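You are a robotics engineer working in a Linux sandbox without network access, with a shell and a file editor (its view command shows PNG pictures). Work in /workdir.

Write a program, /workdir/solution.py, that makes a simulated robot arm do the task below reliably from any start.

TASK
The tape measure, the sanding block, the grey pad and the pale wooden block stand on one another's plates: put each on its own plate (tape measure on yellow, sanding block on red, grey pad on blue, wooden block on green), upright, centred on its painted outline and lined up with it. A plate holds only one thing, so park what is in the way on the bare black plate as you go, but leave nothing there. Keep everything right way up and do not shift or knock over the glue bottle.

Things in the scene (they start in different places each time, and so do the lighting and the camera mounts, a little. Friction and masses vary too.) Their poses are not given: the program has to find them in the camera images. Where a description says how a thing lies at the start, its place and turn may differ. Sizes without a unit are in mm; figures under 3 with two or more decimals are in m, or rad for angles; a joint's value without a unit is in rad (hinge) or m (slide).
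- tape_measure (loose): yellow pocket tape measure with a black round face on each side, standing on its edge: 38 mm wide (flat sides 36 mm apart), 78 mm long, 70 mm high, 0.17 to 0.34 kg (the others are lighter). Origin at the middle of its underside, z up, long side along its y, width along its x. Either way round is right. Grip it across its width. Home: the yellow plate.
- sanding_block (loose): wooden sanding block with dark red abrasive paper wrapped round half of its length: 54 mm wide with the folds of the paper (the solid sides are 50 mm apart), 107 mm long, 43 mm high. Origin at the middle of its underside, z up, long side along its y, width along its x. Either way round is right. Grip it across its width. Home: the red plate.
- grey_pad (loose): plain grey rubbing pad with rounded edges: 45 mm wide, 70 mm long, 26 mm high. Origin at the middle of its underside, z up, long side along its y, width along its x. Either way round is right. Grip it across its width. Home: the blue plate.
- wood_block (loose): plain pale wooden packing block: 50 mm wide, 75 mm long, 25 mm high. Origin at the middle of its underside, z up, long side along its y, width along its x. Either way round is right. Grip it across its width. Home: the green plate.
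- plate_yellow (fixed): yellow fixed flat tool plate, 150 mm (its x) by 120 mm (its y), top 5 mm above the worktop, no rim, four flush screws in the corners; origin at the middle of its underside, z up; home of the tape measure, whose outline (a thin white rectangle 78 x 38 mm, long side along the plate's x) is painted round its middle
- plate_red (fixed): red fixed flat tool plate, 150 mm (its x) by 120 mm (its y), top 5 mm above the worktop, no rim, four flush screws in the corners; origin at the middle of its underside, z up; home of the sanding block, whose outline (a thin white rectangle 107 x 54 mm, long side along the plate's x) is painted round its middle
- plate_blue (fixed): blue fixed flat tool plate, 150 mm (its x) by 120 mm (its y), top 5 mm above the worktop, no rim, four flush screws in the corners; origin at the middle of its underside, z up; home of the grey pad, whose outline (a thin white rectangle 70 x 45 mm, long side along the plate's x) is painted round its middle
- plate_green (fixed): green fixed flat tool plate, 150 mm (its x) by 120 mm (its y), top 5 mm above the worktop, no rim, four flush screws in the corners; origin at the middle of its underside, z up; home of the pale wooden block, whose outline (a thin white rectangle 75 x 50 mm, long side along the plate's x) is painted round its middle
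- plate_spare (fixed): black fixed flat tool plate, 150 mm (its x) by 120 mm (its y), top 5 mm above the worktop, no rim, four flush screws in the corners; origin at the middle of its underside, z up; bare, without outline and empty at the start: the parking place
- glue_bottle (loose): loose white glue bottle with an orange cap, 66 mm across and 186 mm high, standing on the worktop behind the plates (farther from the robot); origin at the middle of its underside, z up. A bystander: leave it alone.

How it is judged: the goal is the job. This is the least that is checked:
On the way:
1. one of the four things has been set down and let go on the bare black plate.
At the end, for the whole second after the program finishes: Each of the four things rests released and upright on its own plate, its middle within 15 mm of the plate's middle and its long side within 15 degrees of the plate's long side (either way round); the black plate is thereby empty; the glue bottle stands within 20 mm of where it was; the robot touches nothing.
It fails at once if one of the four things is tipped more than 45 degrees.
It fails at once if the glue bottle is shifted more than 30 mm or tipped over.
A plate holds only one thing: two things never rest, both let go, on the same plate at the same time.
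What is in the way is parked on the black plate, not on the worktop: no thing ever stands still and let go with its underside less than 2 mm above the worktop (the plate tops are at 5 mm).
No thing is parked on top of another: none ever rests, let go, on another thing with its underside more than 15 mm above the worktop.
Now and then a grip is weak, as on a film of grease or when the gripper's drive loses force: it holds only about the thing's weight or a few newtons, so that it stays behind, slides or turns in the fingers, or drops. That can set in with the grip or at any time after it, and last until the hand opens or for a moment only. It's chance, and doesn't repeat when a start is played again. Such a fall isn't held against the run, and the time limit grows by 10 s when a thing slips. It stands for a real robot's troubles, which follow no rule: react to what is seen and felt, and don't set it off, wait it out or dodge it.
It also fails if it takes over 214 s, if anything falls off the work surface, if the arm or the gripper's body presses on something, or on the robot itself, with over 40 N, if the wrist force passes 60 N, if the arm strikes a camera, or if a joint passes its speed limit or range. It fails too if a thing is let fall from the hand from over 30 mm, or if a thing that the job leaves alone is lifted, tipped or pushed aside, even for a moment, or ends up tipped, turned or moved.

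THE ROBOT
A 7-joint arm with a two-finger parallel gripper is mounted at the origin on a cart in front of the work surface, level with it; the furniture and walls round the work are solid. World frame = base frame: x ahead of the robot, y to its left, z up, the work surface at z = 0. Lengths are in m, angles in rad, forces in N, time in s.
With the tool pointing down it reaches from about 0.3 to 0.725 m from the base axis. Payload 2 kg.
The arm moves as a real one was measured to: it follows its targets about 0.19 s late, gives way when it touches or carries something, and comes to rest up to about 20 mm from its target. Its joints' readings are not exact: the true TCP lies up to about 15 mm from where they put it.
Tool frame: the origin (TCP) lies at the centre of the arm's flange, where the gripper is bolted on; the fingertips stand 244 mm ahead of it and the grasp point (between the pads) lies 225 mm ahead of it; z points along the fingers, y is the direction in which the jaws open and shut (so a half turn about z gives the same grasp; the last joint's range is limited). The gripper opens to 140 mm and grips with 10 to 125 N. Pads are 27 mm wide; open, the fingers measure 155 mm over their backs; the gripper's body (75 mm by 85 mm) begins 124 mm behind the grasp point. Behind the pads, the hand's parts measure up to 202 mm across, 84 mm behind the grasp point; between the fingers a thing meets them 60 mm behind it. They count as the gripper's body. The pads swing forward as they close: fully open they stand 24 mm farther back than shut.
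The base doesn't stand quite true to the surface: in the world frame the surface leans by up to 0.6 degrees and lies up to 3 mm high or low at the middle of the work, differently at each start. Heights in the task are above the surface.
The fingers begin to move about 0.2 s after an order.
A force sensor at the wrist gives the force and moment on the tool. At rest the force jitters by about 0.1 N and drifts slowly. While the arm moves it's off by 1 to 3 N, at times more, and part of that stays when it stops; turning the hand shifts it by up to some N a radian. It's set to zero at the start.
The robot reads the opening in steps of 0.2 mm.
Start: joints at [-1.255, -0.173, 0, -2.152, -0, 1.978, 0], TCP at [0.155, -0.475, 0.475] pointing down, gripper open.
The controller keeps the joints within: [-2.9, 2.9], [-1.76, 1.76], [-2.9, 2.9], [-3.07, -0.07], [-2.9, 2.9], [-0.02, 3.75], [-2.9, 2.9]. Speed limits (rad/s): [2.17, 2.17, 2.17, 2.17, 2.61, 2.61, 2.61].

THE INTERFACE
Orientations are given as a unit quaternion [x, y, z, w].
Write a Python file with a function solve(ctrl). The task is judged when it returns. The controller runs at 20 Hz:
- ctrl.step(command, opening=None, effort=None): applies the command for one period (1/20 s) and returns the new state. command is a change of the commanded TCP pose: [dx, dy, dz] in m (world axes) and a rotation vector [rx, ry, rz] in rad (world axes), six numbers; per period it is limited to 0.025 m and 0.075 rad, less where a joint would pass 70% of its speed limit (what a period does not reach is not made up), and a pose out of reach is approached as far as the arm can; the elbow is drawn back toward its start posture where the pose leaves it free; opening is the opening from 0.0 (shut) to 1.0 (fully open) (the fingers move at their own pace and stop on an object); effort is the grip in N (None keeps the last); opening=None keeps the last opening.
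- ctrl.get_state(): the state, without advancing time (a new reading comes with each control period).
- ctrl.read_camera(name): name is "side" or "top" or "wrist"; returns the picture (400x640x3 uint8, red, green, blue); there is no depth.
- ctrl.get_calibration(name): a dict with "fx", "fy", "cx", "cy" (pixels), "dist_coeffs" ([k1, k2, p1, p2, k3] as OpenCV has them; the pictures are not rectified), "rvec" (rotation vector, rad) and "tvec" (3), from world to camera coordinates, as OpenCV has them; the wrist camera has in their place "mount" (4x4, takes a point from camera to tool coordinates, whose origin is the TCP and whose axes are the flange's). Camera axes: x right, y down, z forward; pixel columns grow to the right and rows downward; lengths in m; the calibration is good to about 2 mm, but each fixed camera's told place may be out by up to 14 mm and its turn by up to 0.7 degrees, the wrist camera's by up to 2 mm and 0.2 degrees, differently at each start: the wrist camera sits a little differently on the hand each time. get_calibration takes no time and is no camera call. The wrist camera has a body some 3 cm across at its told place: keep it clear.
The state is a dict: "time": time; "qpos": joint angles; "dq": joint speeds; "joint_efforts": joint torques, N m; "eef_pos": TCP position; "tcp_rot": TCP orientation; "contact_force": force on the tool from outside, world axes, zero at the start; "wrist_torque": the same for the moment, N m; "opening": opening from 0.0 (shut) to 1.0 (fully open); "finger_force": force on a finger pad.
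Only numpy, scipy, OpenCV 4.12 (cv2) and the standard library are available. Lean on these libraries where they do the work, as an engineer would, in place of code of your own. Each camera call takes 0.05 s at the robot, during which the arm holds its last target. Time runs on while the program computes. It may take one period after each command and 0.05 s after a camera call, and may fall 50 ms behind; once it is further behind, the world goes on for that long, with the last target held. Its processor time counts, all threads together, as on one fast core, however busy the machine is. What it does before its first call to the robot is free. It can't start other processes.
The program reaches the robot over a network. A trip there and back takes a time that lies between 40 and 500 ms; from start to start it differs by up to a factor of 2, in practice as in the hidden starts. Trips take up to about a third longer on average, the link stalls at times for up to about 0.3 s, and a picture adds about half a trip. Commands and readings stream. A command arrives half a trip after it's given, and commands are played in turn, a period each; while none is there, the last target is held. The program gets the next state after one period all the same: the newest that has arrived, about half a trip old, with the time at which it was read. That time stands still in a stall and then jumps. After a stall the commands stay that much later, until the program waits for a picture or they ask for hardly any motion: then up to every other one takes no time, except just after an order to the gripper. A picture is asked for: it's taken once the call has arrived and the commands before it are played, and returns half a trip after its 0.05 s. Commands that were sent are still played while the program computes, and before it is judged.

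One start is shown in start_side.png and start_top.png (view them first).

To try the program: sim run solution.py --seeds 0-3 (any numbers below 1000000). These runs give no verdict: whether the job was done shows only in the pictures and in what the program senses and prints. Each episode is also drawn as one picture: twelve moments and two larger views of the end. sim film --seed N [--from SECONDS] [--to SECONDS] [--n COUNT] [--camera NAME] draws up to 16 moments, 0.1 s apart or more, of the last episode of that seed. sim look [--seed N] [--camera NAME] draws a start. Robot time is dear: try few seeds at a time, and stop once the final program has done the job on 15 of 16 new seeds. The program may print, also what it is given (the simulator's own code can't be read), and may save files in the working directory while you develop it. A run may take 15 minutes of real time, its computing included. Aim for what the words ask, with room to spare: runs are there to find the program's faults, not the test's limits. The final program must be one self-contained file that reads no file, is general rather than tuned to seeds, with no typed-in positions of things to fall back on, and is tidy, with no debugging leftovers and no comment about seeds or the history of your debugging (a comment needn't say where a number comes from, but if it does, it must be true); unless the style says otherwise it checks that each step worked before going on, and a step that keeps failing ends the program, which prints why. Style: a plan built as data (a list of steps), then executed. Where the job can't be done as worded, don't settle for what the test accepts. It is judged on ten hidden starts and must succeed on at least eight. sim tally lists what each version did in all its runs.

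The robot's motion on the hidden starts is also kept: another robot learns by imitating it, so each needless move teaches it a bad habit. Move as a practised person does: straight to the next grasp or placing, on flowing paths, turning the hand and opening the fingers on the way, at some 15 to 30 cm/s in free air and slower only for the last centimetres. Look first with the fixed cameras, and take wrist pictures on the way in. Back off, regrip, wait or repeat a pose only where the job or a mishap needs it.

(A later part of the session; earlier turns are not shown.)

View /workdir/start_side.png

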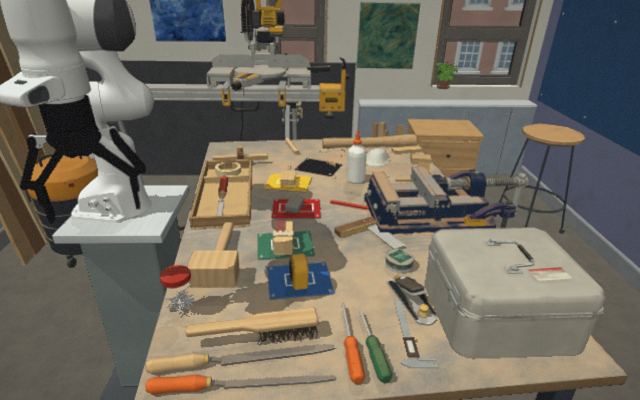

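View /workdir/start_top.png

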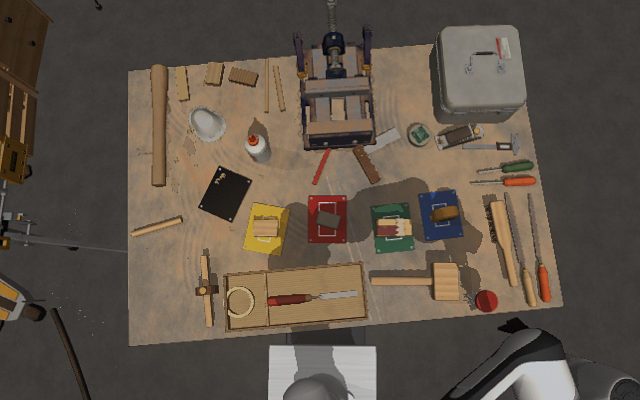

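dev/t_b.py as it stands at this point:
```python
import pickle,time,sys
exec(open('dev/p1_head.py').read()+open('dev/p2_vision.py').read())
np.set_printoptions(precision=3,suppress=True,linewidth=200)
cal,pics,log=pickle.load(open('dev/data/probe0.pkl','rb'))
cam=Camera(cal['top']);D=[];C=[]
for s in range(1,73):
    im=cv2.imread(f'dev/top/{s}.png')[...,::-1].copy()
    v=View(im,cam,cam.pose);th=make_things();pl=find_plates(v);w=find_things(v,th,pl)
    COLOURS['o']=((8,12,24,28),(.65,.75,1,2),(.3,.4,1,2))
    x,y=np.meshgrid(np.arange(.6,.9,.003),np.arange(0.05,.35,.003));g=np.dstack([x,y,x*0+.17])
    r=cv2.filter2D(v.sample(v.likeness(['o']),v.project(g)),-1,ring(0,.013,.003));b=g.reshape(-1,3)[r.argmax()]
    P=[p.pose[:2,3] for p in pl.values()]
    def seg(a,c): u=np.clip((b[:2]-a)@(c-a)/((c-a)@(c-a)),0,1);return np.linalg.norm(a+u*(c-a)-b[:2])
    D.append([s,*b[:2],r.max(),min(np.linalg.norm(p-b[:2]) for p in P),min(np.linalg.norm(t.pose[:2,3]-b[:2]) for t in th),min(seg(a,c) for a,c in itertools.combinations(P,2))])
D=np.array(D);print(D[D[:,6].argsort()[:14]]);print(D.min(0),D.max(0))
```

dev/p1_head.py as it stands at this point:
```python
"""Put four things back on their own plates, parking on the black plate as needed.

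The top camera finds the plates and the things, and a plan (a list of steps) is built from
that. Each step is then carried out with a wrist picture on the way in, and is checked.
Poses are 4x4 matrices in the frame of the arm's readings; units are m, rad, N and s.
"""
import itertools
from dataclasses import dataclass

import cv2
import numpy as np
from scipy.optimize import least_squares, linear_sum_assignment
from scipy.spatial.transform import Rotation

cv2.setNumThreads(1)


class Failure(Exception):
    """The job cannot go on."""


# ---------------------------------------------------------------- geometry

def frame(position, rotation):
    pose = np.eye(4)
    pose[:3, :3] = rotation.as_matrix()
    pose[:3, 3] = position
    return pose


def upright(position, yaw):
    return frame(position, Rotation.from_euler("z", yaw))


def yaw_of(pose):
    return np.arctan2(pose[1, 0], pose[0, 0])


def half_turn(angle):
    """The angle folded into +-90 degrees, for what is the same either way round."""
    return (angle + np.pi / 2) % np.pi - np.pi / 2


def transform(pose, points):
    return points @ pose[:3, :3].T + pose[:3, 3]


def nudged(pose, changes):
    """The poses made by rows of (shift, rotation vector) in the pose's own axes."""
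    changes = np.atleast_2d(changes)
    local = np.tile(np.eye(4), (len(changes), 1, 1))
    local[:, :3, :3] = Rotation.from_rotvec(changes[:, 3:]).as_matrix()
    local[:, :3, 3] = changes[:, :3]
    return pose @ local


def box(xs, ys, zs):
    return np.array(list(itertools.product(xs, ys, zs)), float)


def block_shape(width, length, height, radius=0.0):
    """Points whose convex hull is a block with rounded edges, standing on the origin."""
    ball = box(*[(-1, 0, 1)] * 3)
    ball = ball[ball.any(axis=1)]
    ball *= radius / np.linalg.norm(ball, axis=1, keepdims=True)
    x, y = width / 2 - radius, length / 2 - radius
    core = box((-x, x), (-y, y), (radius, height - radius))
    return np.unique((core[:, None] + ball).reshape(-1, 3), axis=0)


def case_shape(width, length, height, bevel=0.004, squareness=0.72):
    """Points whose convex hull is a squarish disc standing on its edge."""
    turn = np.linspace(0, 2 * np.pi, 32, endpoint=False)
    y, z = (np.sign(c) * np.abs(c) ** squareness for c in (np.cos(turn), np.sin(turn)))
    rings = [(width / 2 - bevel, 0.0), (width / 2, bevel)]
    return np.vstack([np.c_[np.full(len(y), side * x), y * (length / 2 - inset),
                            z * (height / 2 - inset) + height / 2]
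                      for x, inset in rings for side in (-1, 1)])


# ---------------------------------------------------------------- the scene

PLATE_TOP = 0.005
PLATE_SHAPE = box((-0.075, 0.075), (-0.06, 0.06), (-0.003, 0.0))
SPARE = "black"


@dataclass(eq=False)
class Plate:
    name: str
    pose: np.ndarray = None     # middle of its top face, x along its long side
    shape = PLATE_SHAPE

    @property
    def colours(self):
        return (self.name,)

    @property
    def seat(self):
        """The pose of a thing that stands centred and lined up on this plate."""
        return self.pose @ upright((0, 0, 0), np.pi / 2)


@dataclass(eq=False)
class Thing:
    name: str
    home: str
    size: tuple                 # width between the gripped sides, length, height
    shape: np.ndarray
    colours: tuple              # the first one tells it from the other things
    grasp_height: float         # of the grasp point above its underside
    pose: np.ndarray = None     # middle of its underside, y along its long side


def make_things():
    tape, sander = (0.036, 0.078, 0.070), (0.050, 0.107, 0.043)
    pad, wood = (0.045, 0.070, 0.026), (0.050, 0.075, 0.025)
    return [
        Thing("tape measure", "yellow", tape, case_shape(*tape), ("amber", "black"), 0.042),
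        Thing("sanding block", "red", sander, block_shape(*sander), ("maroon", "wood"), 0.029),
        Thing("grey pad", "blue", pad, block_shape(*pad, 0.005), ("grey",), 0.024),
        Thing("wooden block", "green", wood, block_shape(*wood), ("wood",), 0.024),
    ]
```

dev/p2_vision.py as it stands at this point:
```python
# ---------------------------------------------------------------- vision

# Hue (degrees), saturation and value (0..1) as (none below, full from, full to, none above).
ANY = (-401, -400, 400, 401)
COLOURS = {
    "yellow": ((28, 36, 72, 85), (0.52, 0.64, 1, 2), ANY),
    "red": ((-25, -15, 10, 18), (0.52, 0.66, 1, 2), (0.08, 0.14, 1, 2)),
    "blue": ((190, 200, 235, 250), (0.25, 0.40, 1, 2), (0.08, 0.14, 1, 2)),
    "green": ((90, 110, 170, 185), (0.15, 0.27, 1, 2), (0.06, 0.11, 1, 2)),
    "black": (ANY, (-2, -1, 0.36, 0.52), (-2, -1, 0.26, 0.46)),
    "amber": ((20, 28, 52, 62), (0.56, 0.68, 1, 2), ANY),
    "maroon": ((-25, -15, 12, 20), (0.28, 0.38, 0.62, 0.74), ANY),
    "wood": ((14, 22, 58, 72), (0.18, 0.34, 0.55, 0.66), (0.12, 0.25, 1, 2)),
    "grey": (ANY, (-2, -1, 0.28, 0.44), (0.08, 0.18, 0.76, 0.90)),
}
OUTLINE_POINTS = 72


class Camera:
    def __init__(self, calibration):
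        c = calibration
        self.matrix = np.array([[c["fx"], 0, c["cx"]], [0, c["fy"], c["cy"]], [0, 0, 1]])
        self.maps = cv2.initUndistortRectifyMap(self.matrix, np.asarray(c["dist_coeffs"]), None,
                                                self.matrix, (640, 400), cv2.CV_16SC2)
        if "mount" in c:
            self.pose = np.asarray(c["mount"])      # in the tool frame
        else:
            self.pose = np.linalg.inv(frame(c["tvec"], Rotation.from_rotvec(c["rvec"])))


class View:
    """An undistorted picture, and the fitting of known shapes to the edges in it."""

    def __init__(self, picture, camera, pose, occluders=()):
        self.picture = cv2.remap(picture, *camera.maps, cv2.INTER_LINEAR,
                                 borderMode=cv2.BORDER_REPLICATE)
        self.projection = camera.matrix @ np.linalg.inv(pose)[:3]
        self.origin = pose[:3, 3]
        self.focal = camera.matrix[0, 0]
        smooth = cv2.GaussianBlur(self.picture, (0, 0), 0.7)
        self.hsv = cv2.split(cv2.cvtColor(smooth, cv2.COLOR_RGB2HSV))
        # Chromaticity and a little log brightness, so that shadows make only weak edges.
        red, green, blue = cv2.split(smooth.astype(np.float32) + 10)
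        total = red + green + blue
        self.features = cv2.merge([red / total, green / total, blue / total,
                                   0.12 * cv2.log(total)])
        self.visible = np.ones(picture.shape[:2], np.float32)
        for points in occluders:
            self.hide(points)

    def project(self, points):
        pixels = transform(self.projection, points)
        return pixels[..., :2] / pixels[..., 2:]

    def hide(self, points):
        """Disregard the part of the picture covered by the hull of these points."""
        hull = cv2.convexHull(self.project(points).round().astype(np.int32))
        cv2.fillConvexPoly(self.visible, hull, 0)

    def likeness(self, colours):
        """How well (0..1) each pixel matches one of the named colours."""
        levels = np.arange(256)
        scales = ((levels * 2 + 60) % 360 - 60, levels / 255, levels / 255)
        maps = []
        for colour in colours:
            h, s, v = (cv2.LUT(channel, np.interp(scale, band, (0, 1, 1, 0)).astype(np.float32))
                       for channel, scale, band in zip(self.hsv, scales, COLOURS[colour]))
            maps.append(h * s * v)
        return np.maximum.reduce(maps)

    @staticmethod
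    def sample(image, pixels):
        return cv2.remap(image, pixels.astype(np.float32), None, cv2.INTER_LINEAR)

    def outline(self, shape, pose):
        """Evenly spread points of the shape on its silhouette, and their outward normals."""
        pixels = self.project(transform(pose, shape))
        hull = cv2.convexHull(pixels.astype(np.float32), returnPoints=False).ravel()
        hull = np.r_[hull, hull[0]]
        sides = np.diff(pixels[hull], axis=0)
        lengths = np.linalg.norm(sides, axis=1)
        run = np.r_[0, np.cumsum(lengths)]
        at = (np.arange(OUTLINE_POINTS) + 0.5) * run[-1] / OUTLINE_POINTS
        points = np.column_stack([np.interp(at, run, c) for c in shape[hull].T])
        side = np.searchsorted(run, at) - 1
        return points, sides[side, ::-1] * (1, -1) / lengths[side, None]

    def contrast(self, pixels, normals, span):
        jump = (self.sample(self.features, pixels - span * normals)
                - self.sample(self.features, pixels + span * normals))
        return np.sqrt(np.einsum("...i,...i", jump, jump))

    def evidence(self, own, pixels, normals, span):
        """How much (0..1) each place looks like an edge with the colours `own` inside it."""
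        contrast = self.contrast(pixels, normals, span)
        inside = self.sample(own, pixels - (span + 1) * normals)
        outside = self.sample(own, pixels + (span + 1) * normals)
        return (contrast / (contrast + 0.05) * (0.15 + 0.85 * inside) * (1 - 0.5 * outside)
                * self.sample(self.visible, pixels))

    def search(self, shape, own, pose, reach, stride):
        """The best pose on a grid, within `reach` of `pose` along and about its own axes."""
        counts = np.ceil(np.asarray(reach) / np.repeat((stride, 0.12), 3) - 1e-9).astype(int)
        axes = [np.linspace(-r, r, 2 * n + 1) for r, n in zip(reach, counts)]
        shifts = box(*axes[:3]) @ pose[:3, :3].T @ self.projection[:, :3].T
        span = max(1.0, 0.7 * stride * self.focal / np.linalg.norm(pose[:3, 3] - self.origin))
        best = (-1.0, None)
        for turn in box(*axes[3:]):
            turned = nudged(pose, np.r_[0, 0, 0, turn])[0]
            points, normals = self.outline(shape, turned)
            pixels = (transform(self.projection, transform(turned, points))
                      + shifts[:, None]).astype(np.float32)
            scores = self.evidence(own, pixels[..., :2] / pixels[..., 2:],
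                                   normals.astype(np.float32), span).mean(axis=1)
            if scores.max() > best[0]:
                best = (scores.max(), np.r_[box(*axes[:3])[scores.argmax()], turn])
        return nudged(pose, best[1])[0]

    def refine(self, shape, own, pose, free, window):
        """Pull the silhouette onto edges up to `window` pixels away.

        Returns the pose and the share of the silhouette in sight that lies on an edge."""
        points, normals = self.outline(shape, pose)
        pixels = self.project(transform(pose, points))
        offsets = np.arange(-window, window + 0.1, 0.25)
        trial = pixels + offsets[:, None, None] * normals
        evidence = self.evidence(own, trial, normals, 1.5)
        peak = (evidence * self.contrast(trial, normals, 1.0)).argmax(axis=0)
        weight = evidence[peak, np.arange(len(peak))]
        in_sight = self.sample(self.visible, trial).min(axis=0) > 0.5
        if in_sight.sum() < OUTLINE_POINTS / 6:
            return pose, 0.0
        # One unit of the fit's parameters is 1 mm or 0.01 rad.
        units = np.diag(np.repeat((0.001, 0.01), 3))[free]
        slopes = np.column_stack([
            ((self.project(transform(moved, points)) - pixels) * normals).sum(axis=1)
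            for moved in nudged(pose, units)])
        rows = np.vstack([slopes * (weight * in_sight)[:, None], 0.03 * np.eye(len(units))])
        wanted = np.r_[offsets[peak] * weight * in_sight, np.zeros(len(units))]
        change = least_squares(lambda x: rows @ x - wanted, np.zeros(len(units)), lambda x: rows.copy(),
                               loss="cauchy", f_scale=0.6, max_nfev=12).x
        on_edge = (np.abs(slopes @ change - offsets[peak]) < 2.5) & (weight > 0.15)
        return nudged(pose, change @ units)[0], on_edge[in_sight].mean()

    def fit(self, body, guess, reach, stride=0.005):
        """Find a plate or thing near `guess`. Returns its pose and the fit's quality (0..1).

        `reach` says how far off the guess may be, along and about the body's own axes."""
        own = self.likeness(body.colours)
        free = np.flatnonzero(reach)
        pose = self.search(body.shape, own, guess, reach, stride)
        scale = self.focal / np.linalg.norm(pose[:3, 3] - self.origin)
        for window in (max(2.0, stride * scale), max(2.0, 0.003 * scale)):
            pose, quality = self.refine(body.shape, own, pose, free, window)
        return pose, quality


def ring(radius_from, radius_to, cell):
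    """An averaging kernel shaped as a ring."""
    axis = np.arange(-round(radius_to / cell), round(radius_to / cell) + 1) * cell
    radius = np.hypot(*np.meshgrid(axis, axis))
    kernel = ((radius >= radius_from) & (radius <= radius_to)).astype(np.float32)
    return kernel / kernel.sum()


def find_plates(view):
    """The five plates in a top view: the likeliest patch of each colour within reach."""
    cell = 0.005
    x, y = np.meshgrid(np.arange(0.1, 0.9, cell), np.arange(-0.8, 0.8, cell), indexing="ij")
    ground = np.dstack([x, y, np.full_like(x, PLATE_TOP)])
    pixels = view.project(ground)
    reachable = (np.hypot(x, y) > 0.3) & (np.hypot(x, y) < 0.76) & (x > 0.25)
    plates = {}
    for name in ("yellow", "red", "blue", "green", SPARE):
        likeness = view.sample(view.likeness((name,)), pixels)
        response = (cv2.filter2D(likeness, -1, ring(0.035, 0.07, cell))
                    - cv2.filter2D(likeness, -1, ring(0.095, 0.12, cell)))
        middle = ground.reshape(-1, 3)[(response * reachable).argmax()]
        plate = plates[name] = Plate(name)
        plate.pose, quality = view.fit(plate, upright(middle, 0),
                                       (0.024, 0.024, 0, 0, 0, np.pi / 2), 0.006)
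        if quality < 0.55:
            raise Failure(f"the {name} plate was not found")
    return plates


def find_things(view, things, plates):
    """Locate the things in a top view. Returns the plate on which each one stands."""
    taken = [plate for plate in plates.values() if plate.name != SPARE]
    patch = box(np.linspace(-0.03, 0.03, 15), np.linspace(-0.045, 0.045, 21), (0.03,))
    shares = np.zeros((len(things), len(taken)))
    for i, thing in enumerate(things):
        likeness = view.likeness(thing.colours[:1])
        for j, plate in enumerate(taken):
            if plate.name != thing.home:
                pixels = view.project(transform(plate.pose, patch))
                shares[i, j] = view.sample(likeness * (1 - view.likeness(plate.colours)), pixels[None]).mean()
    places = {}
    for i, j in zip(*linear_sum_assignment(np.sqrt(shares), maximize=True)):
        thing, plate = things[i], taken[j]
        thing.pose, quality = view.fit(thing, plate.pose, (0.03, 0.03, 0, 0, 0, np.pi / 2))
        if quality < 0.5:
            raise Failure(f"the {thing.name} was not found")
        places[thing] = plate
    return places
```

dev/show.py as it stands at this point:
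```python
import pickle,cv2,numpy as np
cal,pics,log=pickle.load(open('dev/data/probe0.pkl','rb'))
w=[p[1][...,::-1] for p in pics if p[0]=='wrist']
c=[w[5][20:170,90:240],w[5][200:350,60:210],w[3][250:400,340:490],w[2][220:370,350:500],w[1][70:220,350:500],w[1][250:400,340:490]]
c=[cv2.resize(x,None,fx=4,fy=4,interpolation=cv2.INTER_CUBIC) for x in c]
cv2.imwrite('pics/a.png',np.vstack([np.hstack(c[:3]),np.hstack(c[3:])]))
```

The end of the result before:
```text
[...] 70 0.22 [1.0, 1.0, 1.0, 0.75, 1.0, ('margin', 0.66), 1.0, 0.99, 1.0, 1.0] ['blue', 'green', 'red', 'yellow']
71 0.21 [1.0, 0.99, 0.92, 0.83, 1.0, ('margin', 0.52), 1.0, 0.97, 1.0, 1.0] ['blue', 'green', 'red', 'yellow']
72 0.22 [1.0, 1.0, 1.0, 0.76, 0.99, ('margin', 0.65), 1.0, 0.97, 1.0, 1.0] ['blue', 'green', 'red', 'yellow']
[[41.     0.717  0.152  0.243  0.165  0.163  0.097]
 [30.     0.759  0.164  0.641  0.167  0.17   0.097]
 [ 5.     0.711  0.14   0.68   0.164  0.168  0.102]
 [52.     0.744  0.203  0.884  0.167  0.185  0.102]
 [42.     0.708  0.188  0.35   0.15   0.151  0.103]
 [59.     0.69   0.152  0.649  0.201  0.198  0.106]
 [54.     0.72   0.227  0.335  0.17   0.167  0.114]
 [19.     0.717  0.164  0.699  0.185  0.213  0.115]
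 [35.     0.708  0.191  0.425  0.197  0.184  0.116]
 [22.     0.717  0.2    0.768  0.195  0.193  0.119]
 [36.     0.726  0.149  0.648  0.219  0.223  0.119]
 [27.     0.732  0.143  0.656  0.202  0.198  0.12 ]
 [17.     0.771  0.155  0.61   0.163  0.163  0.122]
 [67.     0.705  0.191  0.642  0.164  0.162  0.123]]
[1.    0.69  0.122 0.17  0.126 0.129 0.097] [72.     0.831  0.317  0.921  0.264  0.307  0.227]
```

```bash
cd /workdir; python3 - <<'E'
s=open('dev/p1_head.py').read()
s=s.replace('''# ---------------------------------------------------------------- the scene
''','''def turned_shape(*rings):
    """Points whose convex hull is a round body with these (radius, height) rings."""
    turn = np.linspace(0, 2 * np.pi, 20, endpoint=False)
    return np.vstack([np.c_[radius * np.cos(turn), radius * np.sin(turn), np.full(len(turn), z)]
                      for radius, z in rings])


# ---------------------------------------------------------------- the scene
''')
s=s.replace('''def make_things''','''@dataclass
class Bottle:
    pose: np.ndarray = None
    shape = turned_shape((0.033, 0.0), (0.033, 0.125), (0.016, 0.16))
    colours = ("white", "orange")


def make_things''')
open('dev/p1_head.py','w').write(s)
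s=open('dev/p2_vision.py').read()
s=s.replace('''0.76, 0.90)),
''','''0.76, 0.90)),
    "white": (ANY, (-2, -1, 0.20, 0.32), (0.15, 0.35, 1, 2)),
    "orange": ((4, 10, 24, 32), (0.55, 0.70, 1, 2), (0.25, 0.40, 1, 2)),
''')
a=s.index('def find_plates');b=s.index('def find_things')
s=s[:a]+'''def find_plates(view):
    """The five plates in a top view: the likeliest patch of each colour within reach."""
    x, y = GRID[..., 0], GRID[..., 1]
    reachable = (np.hypot(x, y) > 0.3) & (np.hypot(x, y) < 0.76) & (x > 0.25)
    plates = {}
    for name in ("yellow", "red", "blue", "green", SPARE):
        response = (ring_share(view, name, PLATE_TOP, 0.035, 0.07)
                    - ring_share(view, name, PLATE_TOP, 0.095, 0.12))
        middle = GRID.reshape(-1, 3)[(response * reachable).argmax()] + (0, 0, PLATE_TOP)
        plate = plates[name] = Plate(name)
        plate.pose, quality = view.fit(plate, upright(middle, 0),
                                       (0.024, 0.024, 0, 0, 0, np.pi / 2), 0.006)
        if quality < 0.55:
            raise Failure(f"the {name} plate was not found")
    return plates


def find_bottle(view):
    """The glue bottle in a top view: an orange cap on white shoulders."""
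    response = (ring_share(view, "orange", 0.165, 0.0, 0.012)
                * ring_share(view, "white", 0.13, 0.018, 0.03))
    bottle = Bottle()
    bottle.pose, quality = view.fit(bottle, upright(GRID.reshape(-1, 3)[response.argmax()], 0),
                                    (0.01, 0.01, 0, 0, 0, 0))
    if quality < 0.4:
        raise Failure("the glue bottle was not found")
    return bottle


'''+s[b:]
a=s.index('def ring(');b=s.index('def find_plates')
s=s[:a]+'''CELL = 0.004
GRID = np.dstack(np.meshgrid(np.arange(0.1, 0.95, CELL), np.arange(-0.75, 0.75, CELL), 0.0))


def ring_share(view, colour, height, inner, outer):
    """For each grid point, how much of a level ring round it at this height has the colour."""
    axis = np.arange(-round(outer / CELL), round(outer / CELL) + 1) * CELL
    radius = np.hypot(*np.meshgrid(axis, axis))
    ring = ((radius >= inner) & (radius <= outer)).astype(np.float32)
    likeness = view.sample(view.likeness((colour,)), view.project(GRID + (0, 0, height)))
    return cv2.filter2D(likeness, -1, ring / ring.sum())


'''+s[b:]
open('dev/p2_vision.py','w').write(s)
E
cat > dev/t_b.py <<'E'
import pickle,time,sys
exec(open('dev/p1_head.py').read()+open('dev/p2_vision.py').read())
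np.set_printoptions(precision=3,suppress=True,linewidth=200)
cal,pics,log=pickle.load(open('dev/data/probe0.pkl','rb'))
cam=Camera(cal['top']);D=[];C=[]
of=View.fit
def fit(s,*a,**k):
    global q
    r=of(s,*a,**k);q=r[1];return r
View.fit=fit
for s in range(1,73):
    im=cv2.imread(f'dev/top/{s}.png')[...,::-1].copy()
    t0=time.process_time()
    v=View(im,cam,cam.pose);th=make_things();pl=find_plates(v);w=find_things(v,th,pl);B=find_bottle(v);b=B.pose[:3,3]
    t0=time.process_time()-t0
    P=[p.pose[:2,3] for p in pl.values()]
    def seg(a,c): u=np.clip((b[:2]-a)@(c-a)/((c-a)@(c-a)),0,1);return np.linalg.norm(a+u*(c-a)-b[:2])
    D.append([s,*b[:2],q,min(np.linalg.norm(p-b[:2]) for p in P),min(np.linalg.norm(t.pose[:2,3]-b[:2]) for t in th),min(seg(a,c) for a,c in itertools.combinations(P,2)),t0])
    o=cv2.resize(v.picture,None,fx=2,fy=2,interpolation=cv2.INTER_CUBIC);p=(v.project(transform(B.pose,B.shape))+.5)*2-.5
    cv2.polylines(o,[cv2.convexHull((p*16).astype(np.int32))],True,(255,0,255),1,cv2.LINE_AA,4)
    u,w_=p.mean(0).astype(int);C.append(o[w_-60:w_+100,u-80:u+80,::-1])
D=np.array(D);print(D[D[:,4].argsort()[:8]]);print(D.min(0),D.max(0))
cv2.imwrite('pics/a.png',np.vstack([np.hstack(C[i:i+12]) for i in range(0,72,12)]))
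E
OMP_NUM_THREADS=1 python3 dev/t_b.py
```

View /workdir/pics/a.png

```text
[[33.     0.722  0.178  1.     0.135  0.232  0.135  0.276]
 [26.     0.761  0.188  0.972  0.137  0.141  0.137  0.275]
 [56.     0.754  0.231  0.986  0.137  0.265  0.137  0.291]
 [60.     0.782  0.192  0.903  0.138  0.131  0.138  0.287]
 [65.     0.798  0.171  1.     0.14   0.31   0.14   0.279]
 [10.     0.806  0.231  0.792  0.143  0.144  0.138  0.286]
 [25.     0.743  0.183  0.792  0.149  0.253  0.149  0.278]
 [42.     0.708  0.188  0.889  0.15   0.151  0.103  0.287]]
[1.    0.687 0.123 0.556 0.135 0.131 0.095 0.266] [72.     0.838  0.323  1.     0.265  0.31   0.229  0.305]
```

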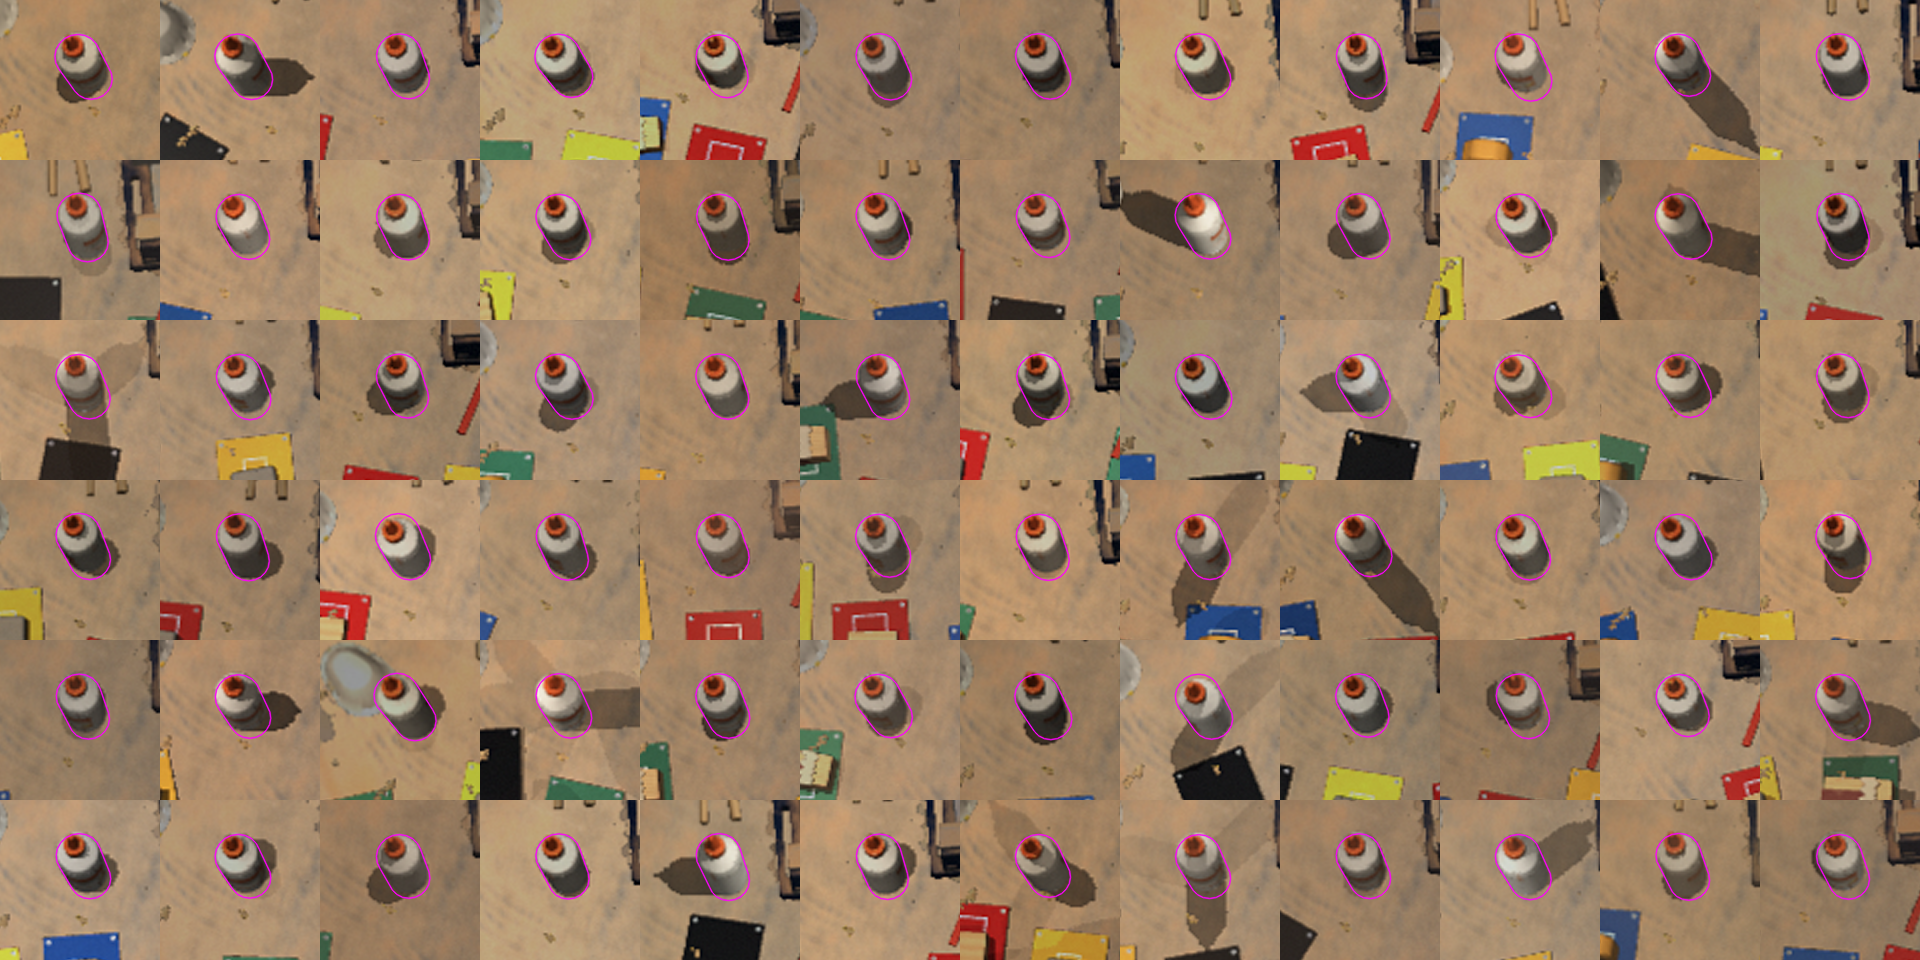

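```bash
cd /workdir; python3 - <<'E'
s=open('dev/p1_head.py').read()
s=s.replace("from scipy.spatial","from scipy.signal.windows import tukey\nfrom scipy.spatial")
s=s.replace('''    """The job cannot go on."""
''','''    """The job cannot go on."""


class Mishap(Exception):
    """An attempt at a step went wrong; the step may be tried again."""
''')
s=s.replace('''long side
    shape = PLATE_SHAPE''','''long side
    seen_close: bool = False    # whether the pose comes from the wrist camera
    shape = PLATE_SHAPE''')
open('dev/p1_head.py','w').write(s)
E
cat > dev/p3_arm.py <<'E'
# ---------------------------------------------------------------- the arm

PERIOD = 0.05
ARM_LAG = 0.19
GRASP_POINT = 0.225         # ahead of the flange
FINGERTIPS = 0.019          # ahead of the grasp point
FULL_OPENING = 0.14
GRIP_FORCE = 40.0
TRAVEL_SPEED, LIFT_SPEED, LOWER_SPEED, TURN_SPEED = 0.28, 0.22, 0.15, 1.25
POINTING_DOWN = Rotation.from_euler("x", np.pi)


def ease(duration, ramp=0.45):
    """Progress from 0 to 1, one value a period, for a move that takes `duration` at full speed."""
    total = duration + ramp if duration > ramp else 2 * np.sqrt(duration * ramp)
    count = max(2, int(np.ceil(total / PERIOD)))
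    speed = tukey(count + 1, min(1.0, 2 * ramp / (count * PERIOD)))
    progress = np.cumsum(speed[1:] + speed[:-1])
    return progress / progress[-1]


def delayed(progress, start, count):
    """The progress begun `start` periods late, over `count` periods."""
    return np.r_[np.zeros(start), progress, np.ones(count)][:count]


def hand_parts(gap):
    """Convex parts, in the tool frame, that cover the hand as the wrist camera sees it."""
    inner = gap / 2 - 0.0015
    tip = GRASP_POINT + FINGERTIPS + 0.002 - 0.024 * (gap / FULL_OPENING) ** 2
    pad = box((-0.016, 0.016), (inner, inner + 0.024), (tip - 0.07, tip))
    links = np.vstack([box((-0.022, 0.022), (inner + 0.004, inner + 0.04), (tip - 0.06,)),
                       box((-0.023, 0.023), (0.0, 0.105), (0.095,))])
    palm = box((-0.04, 0.04), (-0.06, 0.06), (0.06, 0.1))
    return [pad, links, pad * (1, -1, 1), links * (1, -1, 1), palm]


class Arm:
    """Steers the grasp point along paths of (x, y, z, yaw), with the hand pointing down.

    The arm comes to rest off its target, so that error is estimated and taken off."""

    def __init__(self, ctrl):
        self.ctrl = ctrl
        self.state = ctrl.get_state()
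        self.target = self.place
        self.velocity = np.zeros(4)
        self.sent = (np.array(self.state["eef_pos"]), Rotation.from_quat(self.state["tcp_rot"]))
        self.error = np.zeros(6)    # shift of the grasp point and rotation vector
        self.in_contact = False     # the error is not estimated while the hand touches down
        self.trips = []
        self.history = [np.r_[self.state["time"], self.target, self.error]]

    @property
    def tool(self):
        return frame(self.state["eef_pos"], Rotation.from_quat(self.state["tcp_rot"]))

    @property
    def grasp_point(self):
        return transform(self.tool, np.array([0, 0, GRASP_POINT]))

    @property
    def place(self):
        """The measured (x, y, z, yaw), with the yaw as the last joint is wound."""
        joints = self.state["qpos"]
        rough = joints[0] + joints[2] - joints[6]
        return np.r_[self.grasp_point, rough + half_turn(yaw_of(self.tool) - rough)]

    @property
    def gap(self):
        return self.state["opening"] * FULL_OPENING

    @property
    def upward_force(self):
        return self.state["contact_force"][2]

    @property
    def delay(self):
        """Time from giving a command to reading that the arm has followed it."""
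        return np.median(self.trips) + ARM_LAG

    def picture(self, name):
        before = self.state["time"]
        picture = self.ctrl.read_camera(name)
        self.state = self.ctrl.get_state()
        self.trips.append(self.state["time"] - before - PERIOD)
        return picture

    def estimate_error(self):
        """Compare the reading with the command it answers, where the arm was moving slowly."""
        history = np.array(self.history[-40:])
        then = self.state["time"] - self.delay + np.array([0.0, -0.25, 0.1])
        past = np.column_stack([np.interp(then, history[:, 0], c) for c in history[:, 1:].T])
        target, allowed_for = past[0, :4], past[0, 4:]
        turn = (Rotation.from_quat(self.state["tcp_rot"])
                * (Rotation.from_euler("z", target[3]) * POINTING_DOWN).inv())
        error = np.r_[self.grasp_point - target[:3], turn.as_rotvec()] + allowed_for
        moved = np.abs(past[2, :4] - past[1, :4])
        level = np.hypot(*moved[:2])
        haste = np.array([level / 0.012, level / 0.012, moved[2] / 0.008, 0, 0, moved[3] / 0.06])
        gain = np.array([0.15, 0.15, 0.15, 0.04, 0.04, 0.12]) / (1 + haste ** 3)
        limit = np.repeat((0.03, 0.08), 3)
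        self.error = np.clip(self.error + gain * (error - self.error), -limit, limit)

    def step(self, target=None, gap=None):
        """One period toward a target (by default the last one), with the fingers set to `gap`."""
        target = self.target if target is None else np.array(target, float)
        self.velocity, self.target = (target - self.target) / PERIOD, target
        if not self.in_contact:
            self.estimate_error()
        rotation = (Rotation.from_rotvec(-self.error[3:]) * Rotation.from_euler("z", target[3])
                    * POINTING_DOWN)
        position = target[:3] - self.error[:3] - rotation.apply((0, 0, GRASP_POINT))
        command = np.r_[position - self.sent[0], (rotation * self.sent[1].inv()).as_rotvec()]
        self.sent = (position, rotation)
        self.history.append(np.r_[self.state["time"], target, self.error])
        self.state = self.ctrl.step(command, effort=GRIP_FORCE,
                                    opening=None if gap is None else gap / FULL_OPENING)

    def follow(self, path, until=None, gap=None):
        """Follow a path. Stops early and returns True if `until()` comes true."""
        for target in path:
            self.step(target, gap)
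            if until and until():
                return True
        return False

    def hold(self, duration, until=None, gap=None):
        return self.follow([self.target] * int(np.ceil(duration / PERIOD)), until, gap)

    def brake(self):
        self.follow(self.target + np.outer(np.cumsum(np.linspace(0.8, 0, 5)), self.velocity * PERIOD))

    def rise(self, height):
        """A path straight up to `height`."""
        climb = max(0.0, height - self.target[2])
        return self.target + np.outer(ease(climb / LIFT_SPEED), (0, 0, climb, 0))

    def descent(self, goal):
        """A path down to the goal that is lined up with it by half way."""
        change = goal - self.target
        down = ease(abs(change[2]) / LOWER_SPEED, ramp=0.5)
        across = ease(max(np.hypot(*change[:2]) / LOWER_SPEED, abs(change[3]) / TURN_SPEED), 0.4)
        start = max(0, len(across) - len(down) // 2)
        count = start + len(down)
        down, across = delayed(down, start, count), delayed(across, 0, count)
        return self.target + np.c_[across, across, down, across] * change


E
cat > dev/p4_job.py <<'E'
# ---------------------------------------------------------------- the plan

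@dataclass
class Step:
    """Move a thing onto a plate."""
    thing: Thing
    plate: Plate


def make_plan(places, plates, start):
    """The shortest list of steps that takes every thing home.

    A thing goes home as soon as its plate is free; when none can, one is parked."""
    def plans(where):
        astray = [thing for thing in where if where[thing].name != thing.home]
        if not astray:
            yield []
        steps = [Step(thing, plates[thing.home]) for thing in astray
                 if plates[thing.home] not in where.values()]
        for step in steps or [Step(thing, plates[SPARE]) for thing in astray]:
            for rest in plans({**where, step.thing: step.plate}):
                yield [step] + rest

    def length(plan):
        where, stops = dict(places), [start]
        for step in plan:
            stops += [where[step.thing].pose[:3, 3], step.plate.pose[:3, 3]]
            where[step.thing] = step.plate
        return np.linalg.norm(np.diff(stops, axis=0), axis=1).sum()

    return min(plans(places), key=length)


# ---------------------------------------------------------------- carrying it out

ATTEMPTS = 5
FINGER_ROOM = 0.032         # how much wider than a thing the fingers open
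HAND_RADIUS = 0.065         # covers the fingers and what they hold
BOTTLE_BERTH = 0.165        # from the bottle's axis to a passing hand's
CLEARANCE = 0.028           # over the things that the hand passes
HOVER = 0.04                # of a held thing over a plate while the picture is taken
SURVEY_HEIGHT = 0.16        # of the grasp point when a thing's place is only roughly known
MAX_WRIST_TURN = 2.5
GOOD_FIT = 0.5
MAX_OFFSET, MAX_SKEW = 0.008, np.radians(6)


def distance(a, b):
    return np.linalg.norm(a[:2, 3] - b[:2, 3])


class Job:
    def __init__(self, ctrl):
        self.cameras = {name: Camera(ctrl.get_calibration(name)) for name in ("top", "wrist")}
        self.arm = Arm(ctrl)
        self.things = make_things()
        top = self.cameras["top"]
        view = View(self.arm.picture("top"), top, top.pose)
        self.plates = find_plates(view)
        self.bottle = find_bottle(view)
        places = find_things(view, self.things, self.plates)
        self.plan = make_plan(places, self.plates, self.arm.grasp_point)
        self.lost = False       # whether the thing being moved has got away from the hand

    # -- seeing

    def look(self):
        camera = self.cameras["wrist"]
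        picture, tool = self.arm.picture("wrist"), self.arm.tool
        return View(picture, camera, tool @ camera.pose,
                    [transform(tool, part) for part in hand_parts(self.arm.gap)])

    def nearest_plate(self, pose):
        return min(self.plates.values(), key=lambda plate: distance(plate.pose, pose))

    def locate_plate(self, view, plate):
        """Measure a plate, and shift along with it what only the top camera has placed."""
        if plate.seen_close:
            reach, stride = (0.012, 0.012, 0.006, 0, 0, 0.05), 0.006
        elif any(other.seen_close for other in self.plates.values()):
            reach, stride = (0.024, 0.024, 0.012, 0, 0, 0.05), 0.006
        else:
            reach, stride = (0.056, 0.056, 0.016, 0, 0, 0.05), 0.008
        pose, quality = view.fit(plate, plate.pose, reach, stride)
        if quality < GOOD_FIT:
            raise Mishap(f"the {plate.name} plate was not seen clearly")
        shift = pose[:3, 3] - plate.pose[:3, 3]
        moved = [p for p in self.plates.values() if p is plate or not p.seen_close]
        moved += [body for body in self.things + [self.bottle]
                  if self.nearest_plate(body.pose) in moved]
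        for body in moved:
            body.pose[:3, 3] += shift
        plate.pose, plate.seen_close = pose, True

    def locate_thing(self, view, thing, reach, turn):
        """Measure a standing thing that is within `reach` and `turn` of where it should be."""
        level = self.nearest_plate(thing.pose).pose[2, 3]
        guess = upright(np.r_[thing.pose[:2, 3], level], yaw_of(thing.pose))
        pose, quality = view.fit(thing, guess, (reach, reach, 0, 0, 0, turn), 0.004)
        if quality < GOOD_FIT:
            self.lost = True
            raise Mishap(f"the {thing.name} was not seen standing where it should be")
        thing.pose = pose

    # -- moving

    def hand_yaw(self, pose):
        """The hand's yaw for a thing at this pose: the nearest way round that the wrist allows."""
        bearing = np.arctan2(pose[1, 3], pose[0, 3])
        yaws = half_turn(yaw_of(pose) + np.pi / 2) + np.pi * np.arange(-1, 2)
        return min(yaws[np.abs(yaws - bearing) < MAX_WRIST_TURN],
                   key=lambda yaw: abs(yaw - self.arm.target[3]) + 0.5 * abs(yaw - bearing))

    def track(self, start, goal):
        """A level curve, bowed toward the robot just enough to keep off the bottle and off
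        whatever lies behind the row of plates."""
        along = np.linspace(0, 1, 40)[:, None]
        bottle = self.bottle.pose[:2, 3]
        berth = min(BOTTLE_BERTH, *(np.linalg.norm(end - bottle) - 0.002 for end in (start, goal)))
        row = np.array(sorted((p.pose[1, 3], p.pose[0, 3] + 0.07) for p in self.plates.values()))
        for bow in np.arange(0, 0.13, 0.01):
            track = start + along * (goal - start) - 4 * along * (1 - along) * (bow, 0)
            beyond = np.maximum(track[:, 0] - np.interp(track[:, 1], *row.T), 0)
            if (np.linalg.norm(track - bottle, axis=1).min() >= berth
                    and beyond.max() <= max(beyond[0], beyond[-1])):
                break
        return track

    def route(self, goal, held=None):
        """One flowing path to the goal: rising, crossing, turning and sinking overlap as far
        as the things on the way allow."""
        start = self.arm.target
        track = self.track(start[:2], goal[:2])
        run = np.r_[0, np.cumsum(np.linalg.norm(np.diff(track, axis=0), axis=1))]
        across = ease(max(run[-1] / TRAVEL_SPEED, abs(goal[3] - start[3]) / TURN_SPEED))
        level = np.column_stack([np.interp(across * run[-1], run, c) for c in track.T]
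                                + [start[3] + across * (goal[3] - start[3])])

        floor = np.full(len(level), self.nearest_plate(upright(goal[:3], 0)).pose[2, 3])
        for thing in self.things:
            radius = np.hypot(*thing.size[:2]) / 2 + HAND_RADIUS + 0.012
            near = np.linalg.norm(level[:, :2] - thing.pose[:2, 3], axis=1) < radius
            if thing is not held:
                floor[near] = np.maximum(floor[near], thing.pose[2, 3] + thing.size[2])
        floor += held.grasp_height if held else FINGERTIPS
        top = max(start[2], goal[2], floor.max() + CLEARANCE)
        up, down = (ease((top - end[2]) / LIFT_SPEED) for end in (start, goal))

        def away_from(end):
            return np.abs((level - end[[0, 1, 3]]) * (1, 1, 0.06)).max(axis=1) > 0.003

        between = away_from(start) & away_from(goal)
        needed = floor[between] + CLEARANCE / 2
        count = len(level)
        lead = next(k for k in range(len(up) + 1) if np.all(
            start[2] + (top - start[2]) * delayed(up, 0, k + count)[k:][between] >= needed))
        sink = next(k for k in range(max(0, count - len(down)), count + 1) if np.all(
            top - (top - goal[2]) * delayed(down, k, count)[between] >= needed))
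        total = max(lead + max(count, sink + len(down)), len(up))
        height = (start[2] + (top - start[2]) * delayed(up, 0, total)
                  - (top - goal[2]) * delayed(down, lead + sink, total))
        level = np.vstack([start[[0, 1, 3]]] * lead + [level] + [level[-1]] * total)[:total]
        return np.c_[level[:, :2], height, level[:, 2]]

    def go_above(self, thing, height, yaw):
        """Take the empty hand over a thing, setting the fingers for it on the way."""
        path = self.route(np.r_[thing.pose[:2, 3], height, yaw])
        self.arm.follow(path[:len(path) // 2])
        self.arm.follow(path[len(path) // 2:], gap=thing.size[0] + FINGER_ROOM)

    # -- the parts of a step

    def search(self, thing):
        """Find a thing that has got away, near where the hand last had it."""
        level = self.nearest_plate(thing.pose).pose[2, 3]
        self.go_above(thing, level + SURVEY_HEIGHT, self.arm.target[3])
        self.locate_thing(self.look(), thing, 0.08, np.pi / 2)
        self.lost = False

    def pick(self, thing):
        """Grip a thing. Returns its pose in the tool frame."""
        arm, plate = self.arm, self.nearest_plate(thing.pose)
        height = thing.size[2] + FINGERTIPS + CLEARANCE
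        if not any(other.seen_close for other in self.plates.values()):
            height = SURVEY_HEIGHT
        self.go_above(thing, thing.pose[2, 3] + height, self.hand_yaw(thing.pose))
        view = self.look()
        view_of_plate = distance(plate.pose, thing.pose) < 0.06
        if view_of_plate:
            self.locate_plate(view, plate)
        self.locate_thing(view, thing, 0.016, 0.12)

        goal = np.r_[thing.pose[:3, 3] + (0, 0, thing.grasp_height), self.hand_yaw(thing.pose)]
        free = arm.upward_force
        if arm.follow(arm.descent(goal), until=lambda: arm.upward_force > free + 12):
            raise Mishap(f"the fingers met something on the way down to the {thing.name}")
        arm.hold(arm.delay + 0.8, until=lambda: np.all(np.abs(arm.place - goal) < (0.004, 0.004, 0.004, 0.05)))
        arm.in_contact = True
        arm.hold(arm.delay + 1.0, gap=0.0, until=lambda: arm.state["finger_force"] > 0.5 * GRIP_FORCE)
        arm.in_contact = False
        if not self.holding(thing):
            raise Mishap(f"the fingers closed to {arm.gap * 1000:.0f} mm, not on the {thing.name}")
        thing.pose = upright(transform(thing.pose, np.linalg.inv(thing.pose)[0] @ np.r_[arm.grasp_point, 1] * np.array([1, 0, 0])), arm.place[3] + np.pi / 2)
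        return np.linalg.inv(arm.tool) @ thing.pose

    def holding(self, thing):
        return abs(self.arm.gap - thing.size[0]) < 0.007

    def carry(self, thing, in_hand, path, until=None):
        """Follow a path with a thing in hand, keeping track of where it is."""
        def stop():
            if not self.holding(thing):
                return True
            thing.pose = self.arm.tool @ in_hand
            return until is not None and until()

        stopped = self.arm.follow(path, stop)
        if not self.holding(thing):
            self.arm.brake()
            self.lost = True
            raise Mishap(f"the {thing.name} slipped out of the fingers")
        return stopped

    def put(self, thing, in_hand, plate):
        """Carry a thing to a plate, stand it on the middle and let go."""
        arm = self.arm
        above = plate.pose[:3, 3] + (0, 0, thing.grasp_height + HOVER)
        self.carry(thing, in_hand, self.route(np.r_[above, self.hand_yaw(plate.seat)], thing))
        view = self.look()
        held, quality = view.fit(thing, arm.tool @ in_hand, (0.002, 0.008, 0.008, 0.1, 0, 0), 0.004)
        if quality > GOOD_FIT:
            in_hand = np.linalg.inv(arm.tool) @ held
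        view.hide(transform(arm.tool @ in_hand, thing.shape))
        self.locate_plate(view, plate)

        yaw = self.hand_yaw(plate.seat)
        hanging = frame((0, 0, GRASP_POINT), Rotation.identity())
        hanging = frame((0, 0, 0), Rotation.from_euler("z", yaw) * POINTING_DOWN) @ np.linalg.inv(hanging) @ in_hand
        middle = transform(hanging, np.array([0, 0, thing.size[2] / 2]))
        lowest = transform(hanging, thing.shape)[:, 2].min()
        goal = np.r_[plate.pose[:3, 3] - (*middle[:2], lowest + 0.002), yaw]
        free = arm.upward_force

        def touched():
            return arm.upward_force > free + 4.0

        if not self.carry(thing, in_hand, arm.descent(goal), touched):
            wait = [goal] * round(arm.delay / PERIOD)
            creep = goal - np.outer(np.arange(1, 25), (0, 0, 0.0007, 0))
            if not self.carry(thing, in_hand, [*wait, *creep], touched):
                print("NO TOUCH")
        arm.in_contact = True
        arm.hold(0.4, gap=thing.size[0] + FINGER_ROOM)

    def check(self, thing, plate):
        """See that a thing just let go stands centred and lined up on its plate."""
        view = self.look()
        self.arm.in_contact = False
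        self.locate_plate(view, plate)
        self.locate_thing(view, thing, 0.012, 0.06)
        offset = distance(thing.pose, plate.pose)
        skew = abs(half_turn(yaw_of(thing.pose) - yaw_of(plate.seat)))
        report = (f"the {thing.name} stands on the {plate.name} plate, {offset * 1000:.1f} mm "
                  f"and {np.degrees(skew):.1f} degrees off")
        if offset > MAX_OFFSET or skew > MAX_SKEW:
            raise Mishap(report)
        print(report)

    def do(self, step):
        for _ in range(ATTEMPTS):
            try:
                if self.lost:
                    self.search(step.thing)
                in_hand = self.pick(step.thing)
                self.put(step.thing, in_hand, step.plate)
                self.check(step.thing, step.plate)
                return
            except Mishap as mishap:
                print(f"mishap: {mishap}")
                self.arm.hold(0.4, gap=step.thing.size[0] + FINGER_ROOM)
        raise Failure(f"{ATTEMPTS} tries did not get the {step.thing.name} "
                      f"onto the {step.plate.name} plate")

    def run(self):
        for step in self.plan:
            self.do(step)
        self.arm.follow(self.arm.rise(SURVEY_HEIGHT))


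def solve(ctrl):
    try:
        Job(ctrl).run()
        print("done")
    except Failure as failure:
        print(f"giving up: {failure}")
E
cat > dev/rec.py <<'E'


# ======== development recorder
import pickle as _pk, time as _t, os as _os, traceback as _tb
_solve=solve
def solve(ctrl):
    L=dict(steps=[],pics=[],fits=[],cal={n:ctrl.get_calibration(n) for n in('top','wrist','side')},msgs=[])
    st=Arm.step;pc=Arm.picture;ft=View.fit;vi=View.__init__
    def step(s,*a,**k):
        st(s,*a,**k);L['steps'].append((s.target.copy(),s.error.copy(),s.state,s.place))
    def picture(s,n):
        im=pc(s,n);L['pics'].append((n,im,s.state,len(L['steps'])));return im
    def init(s,p,c,pose,occ=()):
        vi(s,p,c,pose,occ);s._a=(pose,occ);s._i=len(L['pics'])-1
    def fit(s,b,g,r,*a,**k):
        g=g.copy();t=_t.process_time();o=ft(s,b,g,r,*a,**k)
        L['fits'].append((s._i,getattr(b,'name','bottle'),g,r,a,o[0].copy(),o[1],_t.process_time()-t,s._a));return o
    Arm.step=step;Arm.picture=picture;View.fit=fit;View.__init__=init
    import builtins
    def pr(*a):
        t=L['steps'][-1][2]['time'] if L['steps'] else 0
        L['msgs'].append((t,a));builtins.print(f'{t:.1f}',*a)
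    globals()['print']=pr
    try: _solve(ctrl)
    except Exception: builtins.print(_tb.format_exc())
    finally:
        Arm.step=st;Arm.picture=pc;View.fit=ft;View.__init__=vi
        name=f'/workdir/dev/data/r{int(_t.time()*10)%10**7}_{int(L["cal"]["top"]["fx"]*100)%1000}.pkl'
        _pk.dump(L,open(name,'wb'));builtins.print(name)
E
cat > dev/mk.sh <<'E'
cd /workdir; cat dev/p1_head.py dev/p2_vision.py dev/p3_arm.py dev/p4_job.py > solution.py; cat solution.py dev/rec.py > dev/run.py
E
sh dev/mk.sh; cat > dev/t_m.py <<'E'
import pickle
exec(open('solution.py').read())
cal,pics,log=pickle.load(open('dev/data/probe0.pkl','rb'))
cam=Camera(cal['wrist']);o=[]
for n,im,st in pics:
    if n!='wrist':continue
    v=View(im,cam,cam.pose,hand_parts(st['opening']*.14));p=v.picture.copy();p[v.visible==0,1]|=90;o.append(p[150:,:,::-1])
cv2.imwrite('pics/a.png',np.vstack([np.hstack(o[i:i+2]) for i in (0,2,4)]))
E
python3 dev/t_m.py
```

View /workdir/pics/a.png

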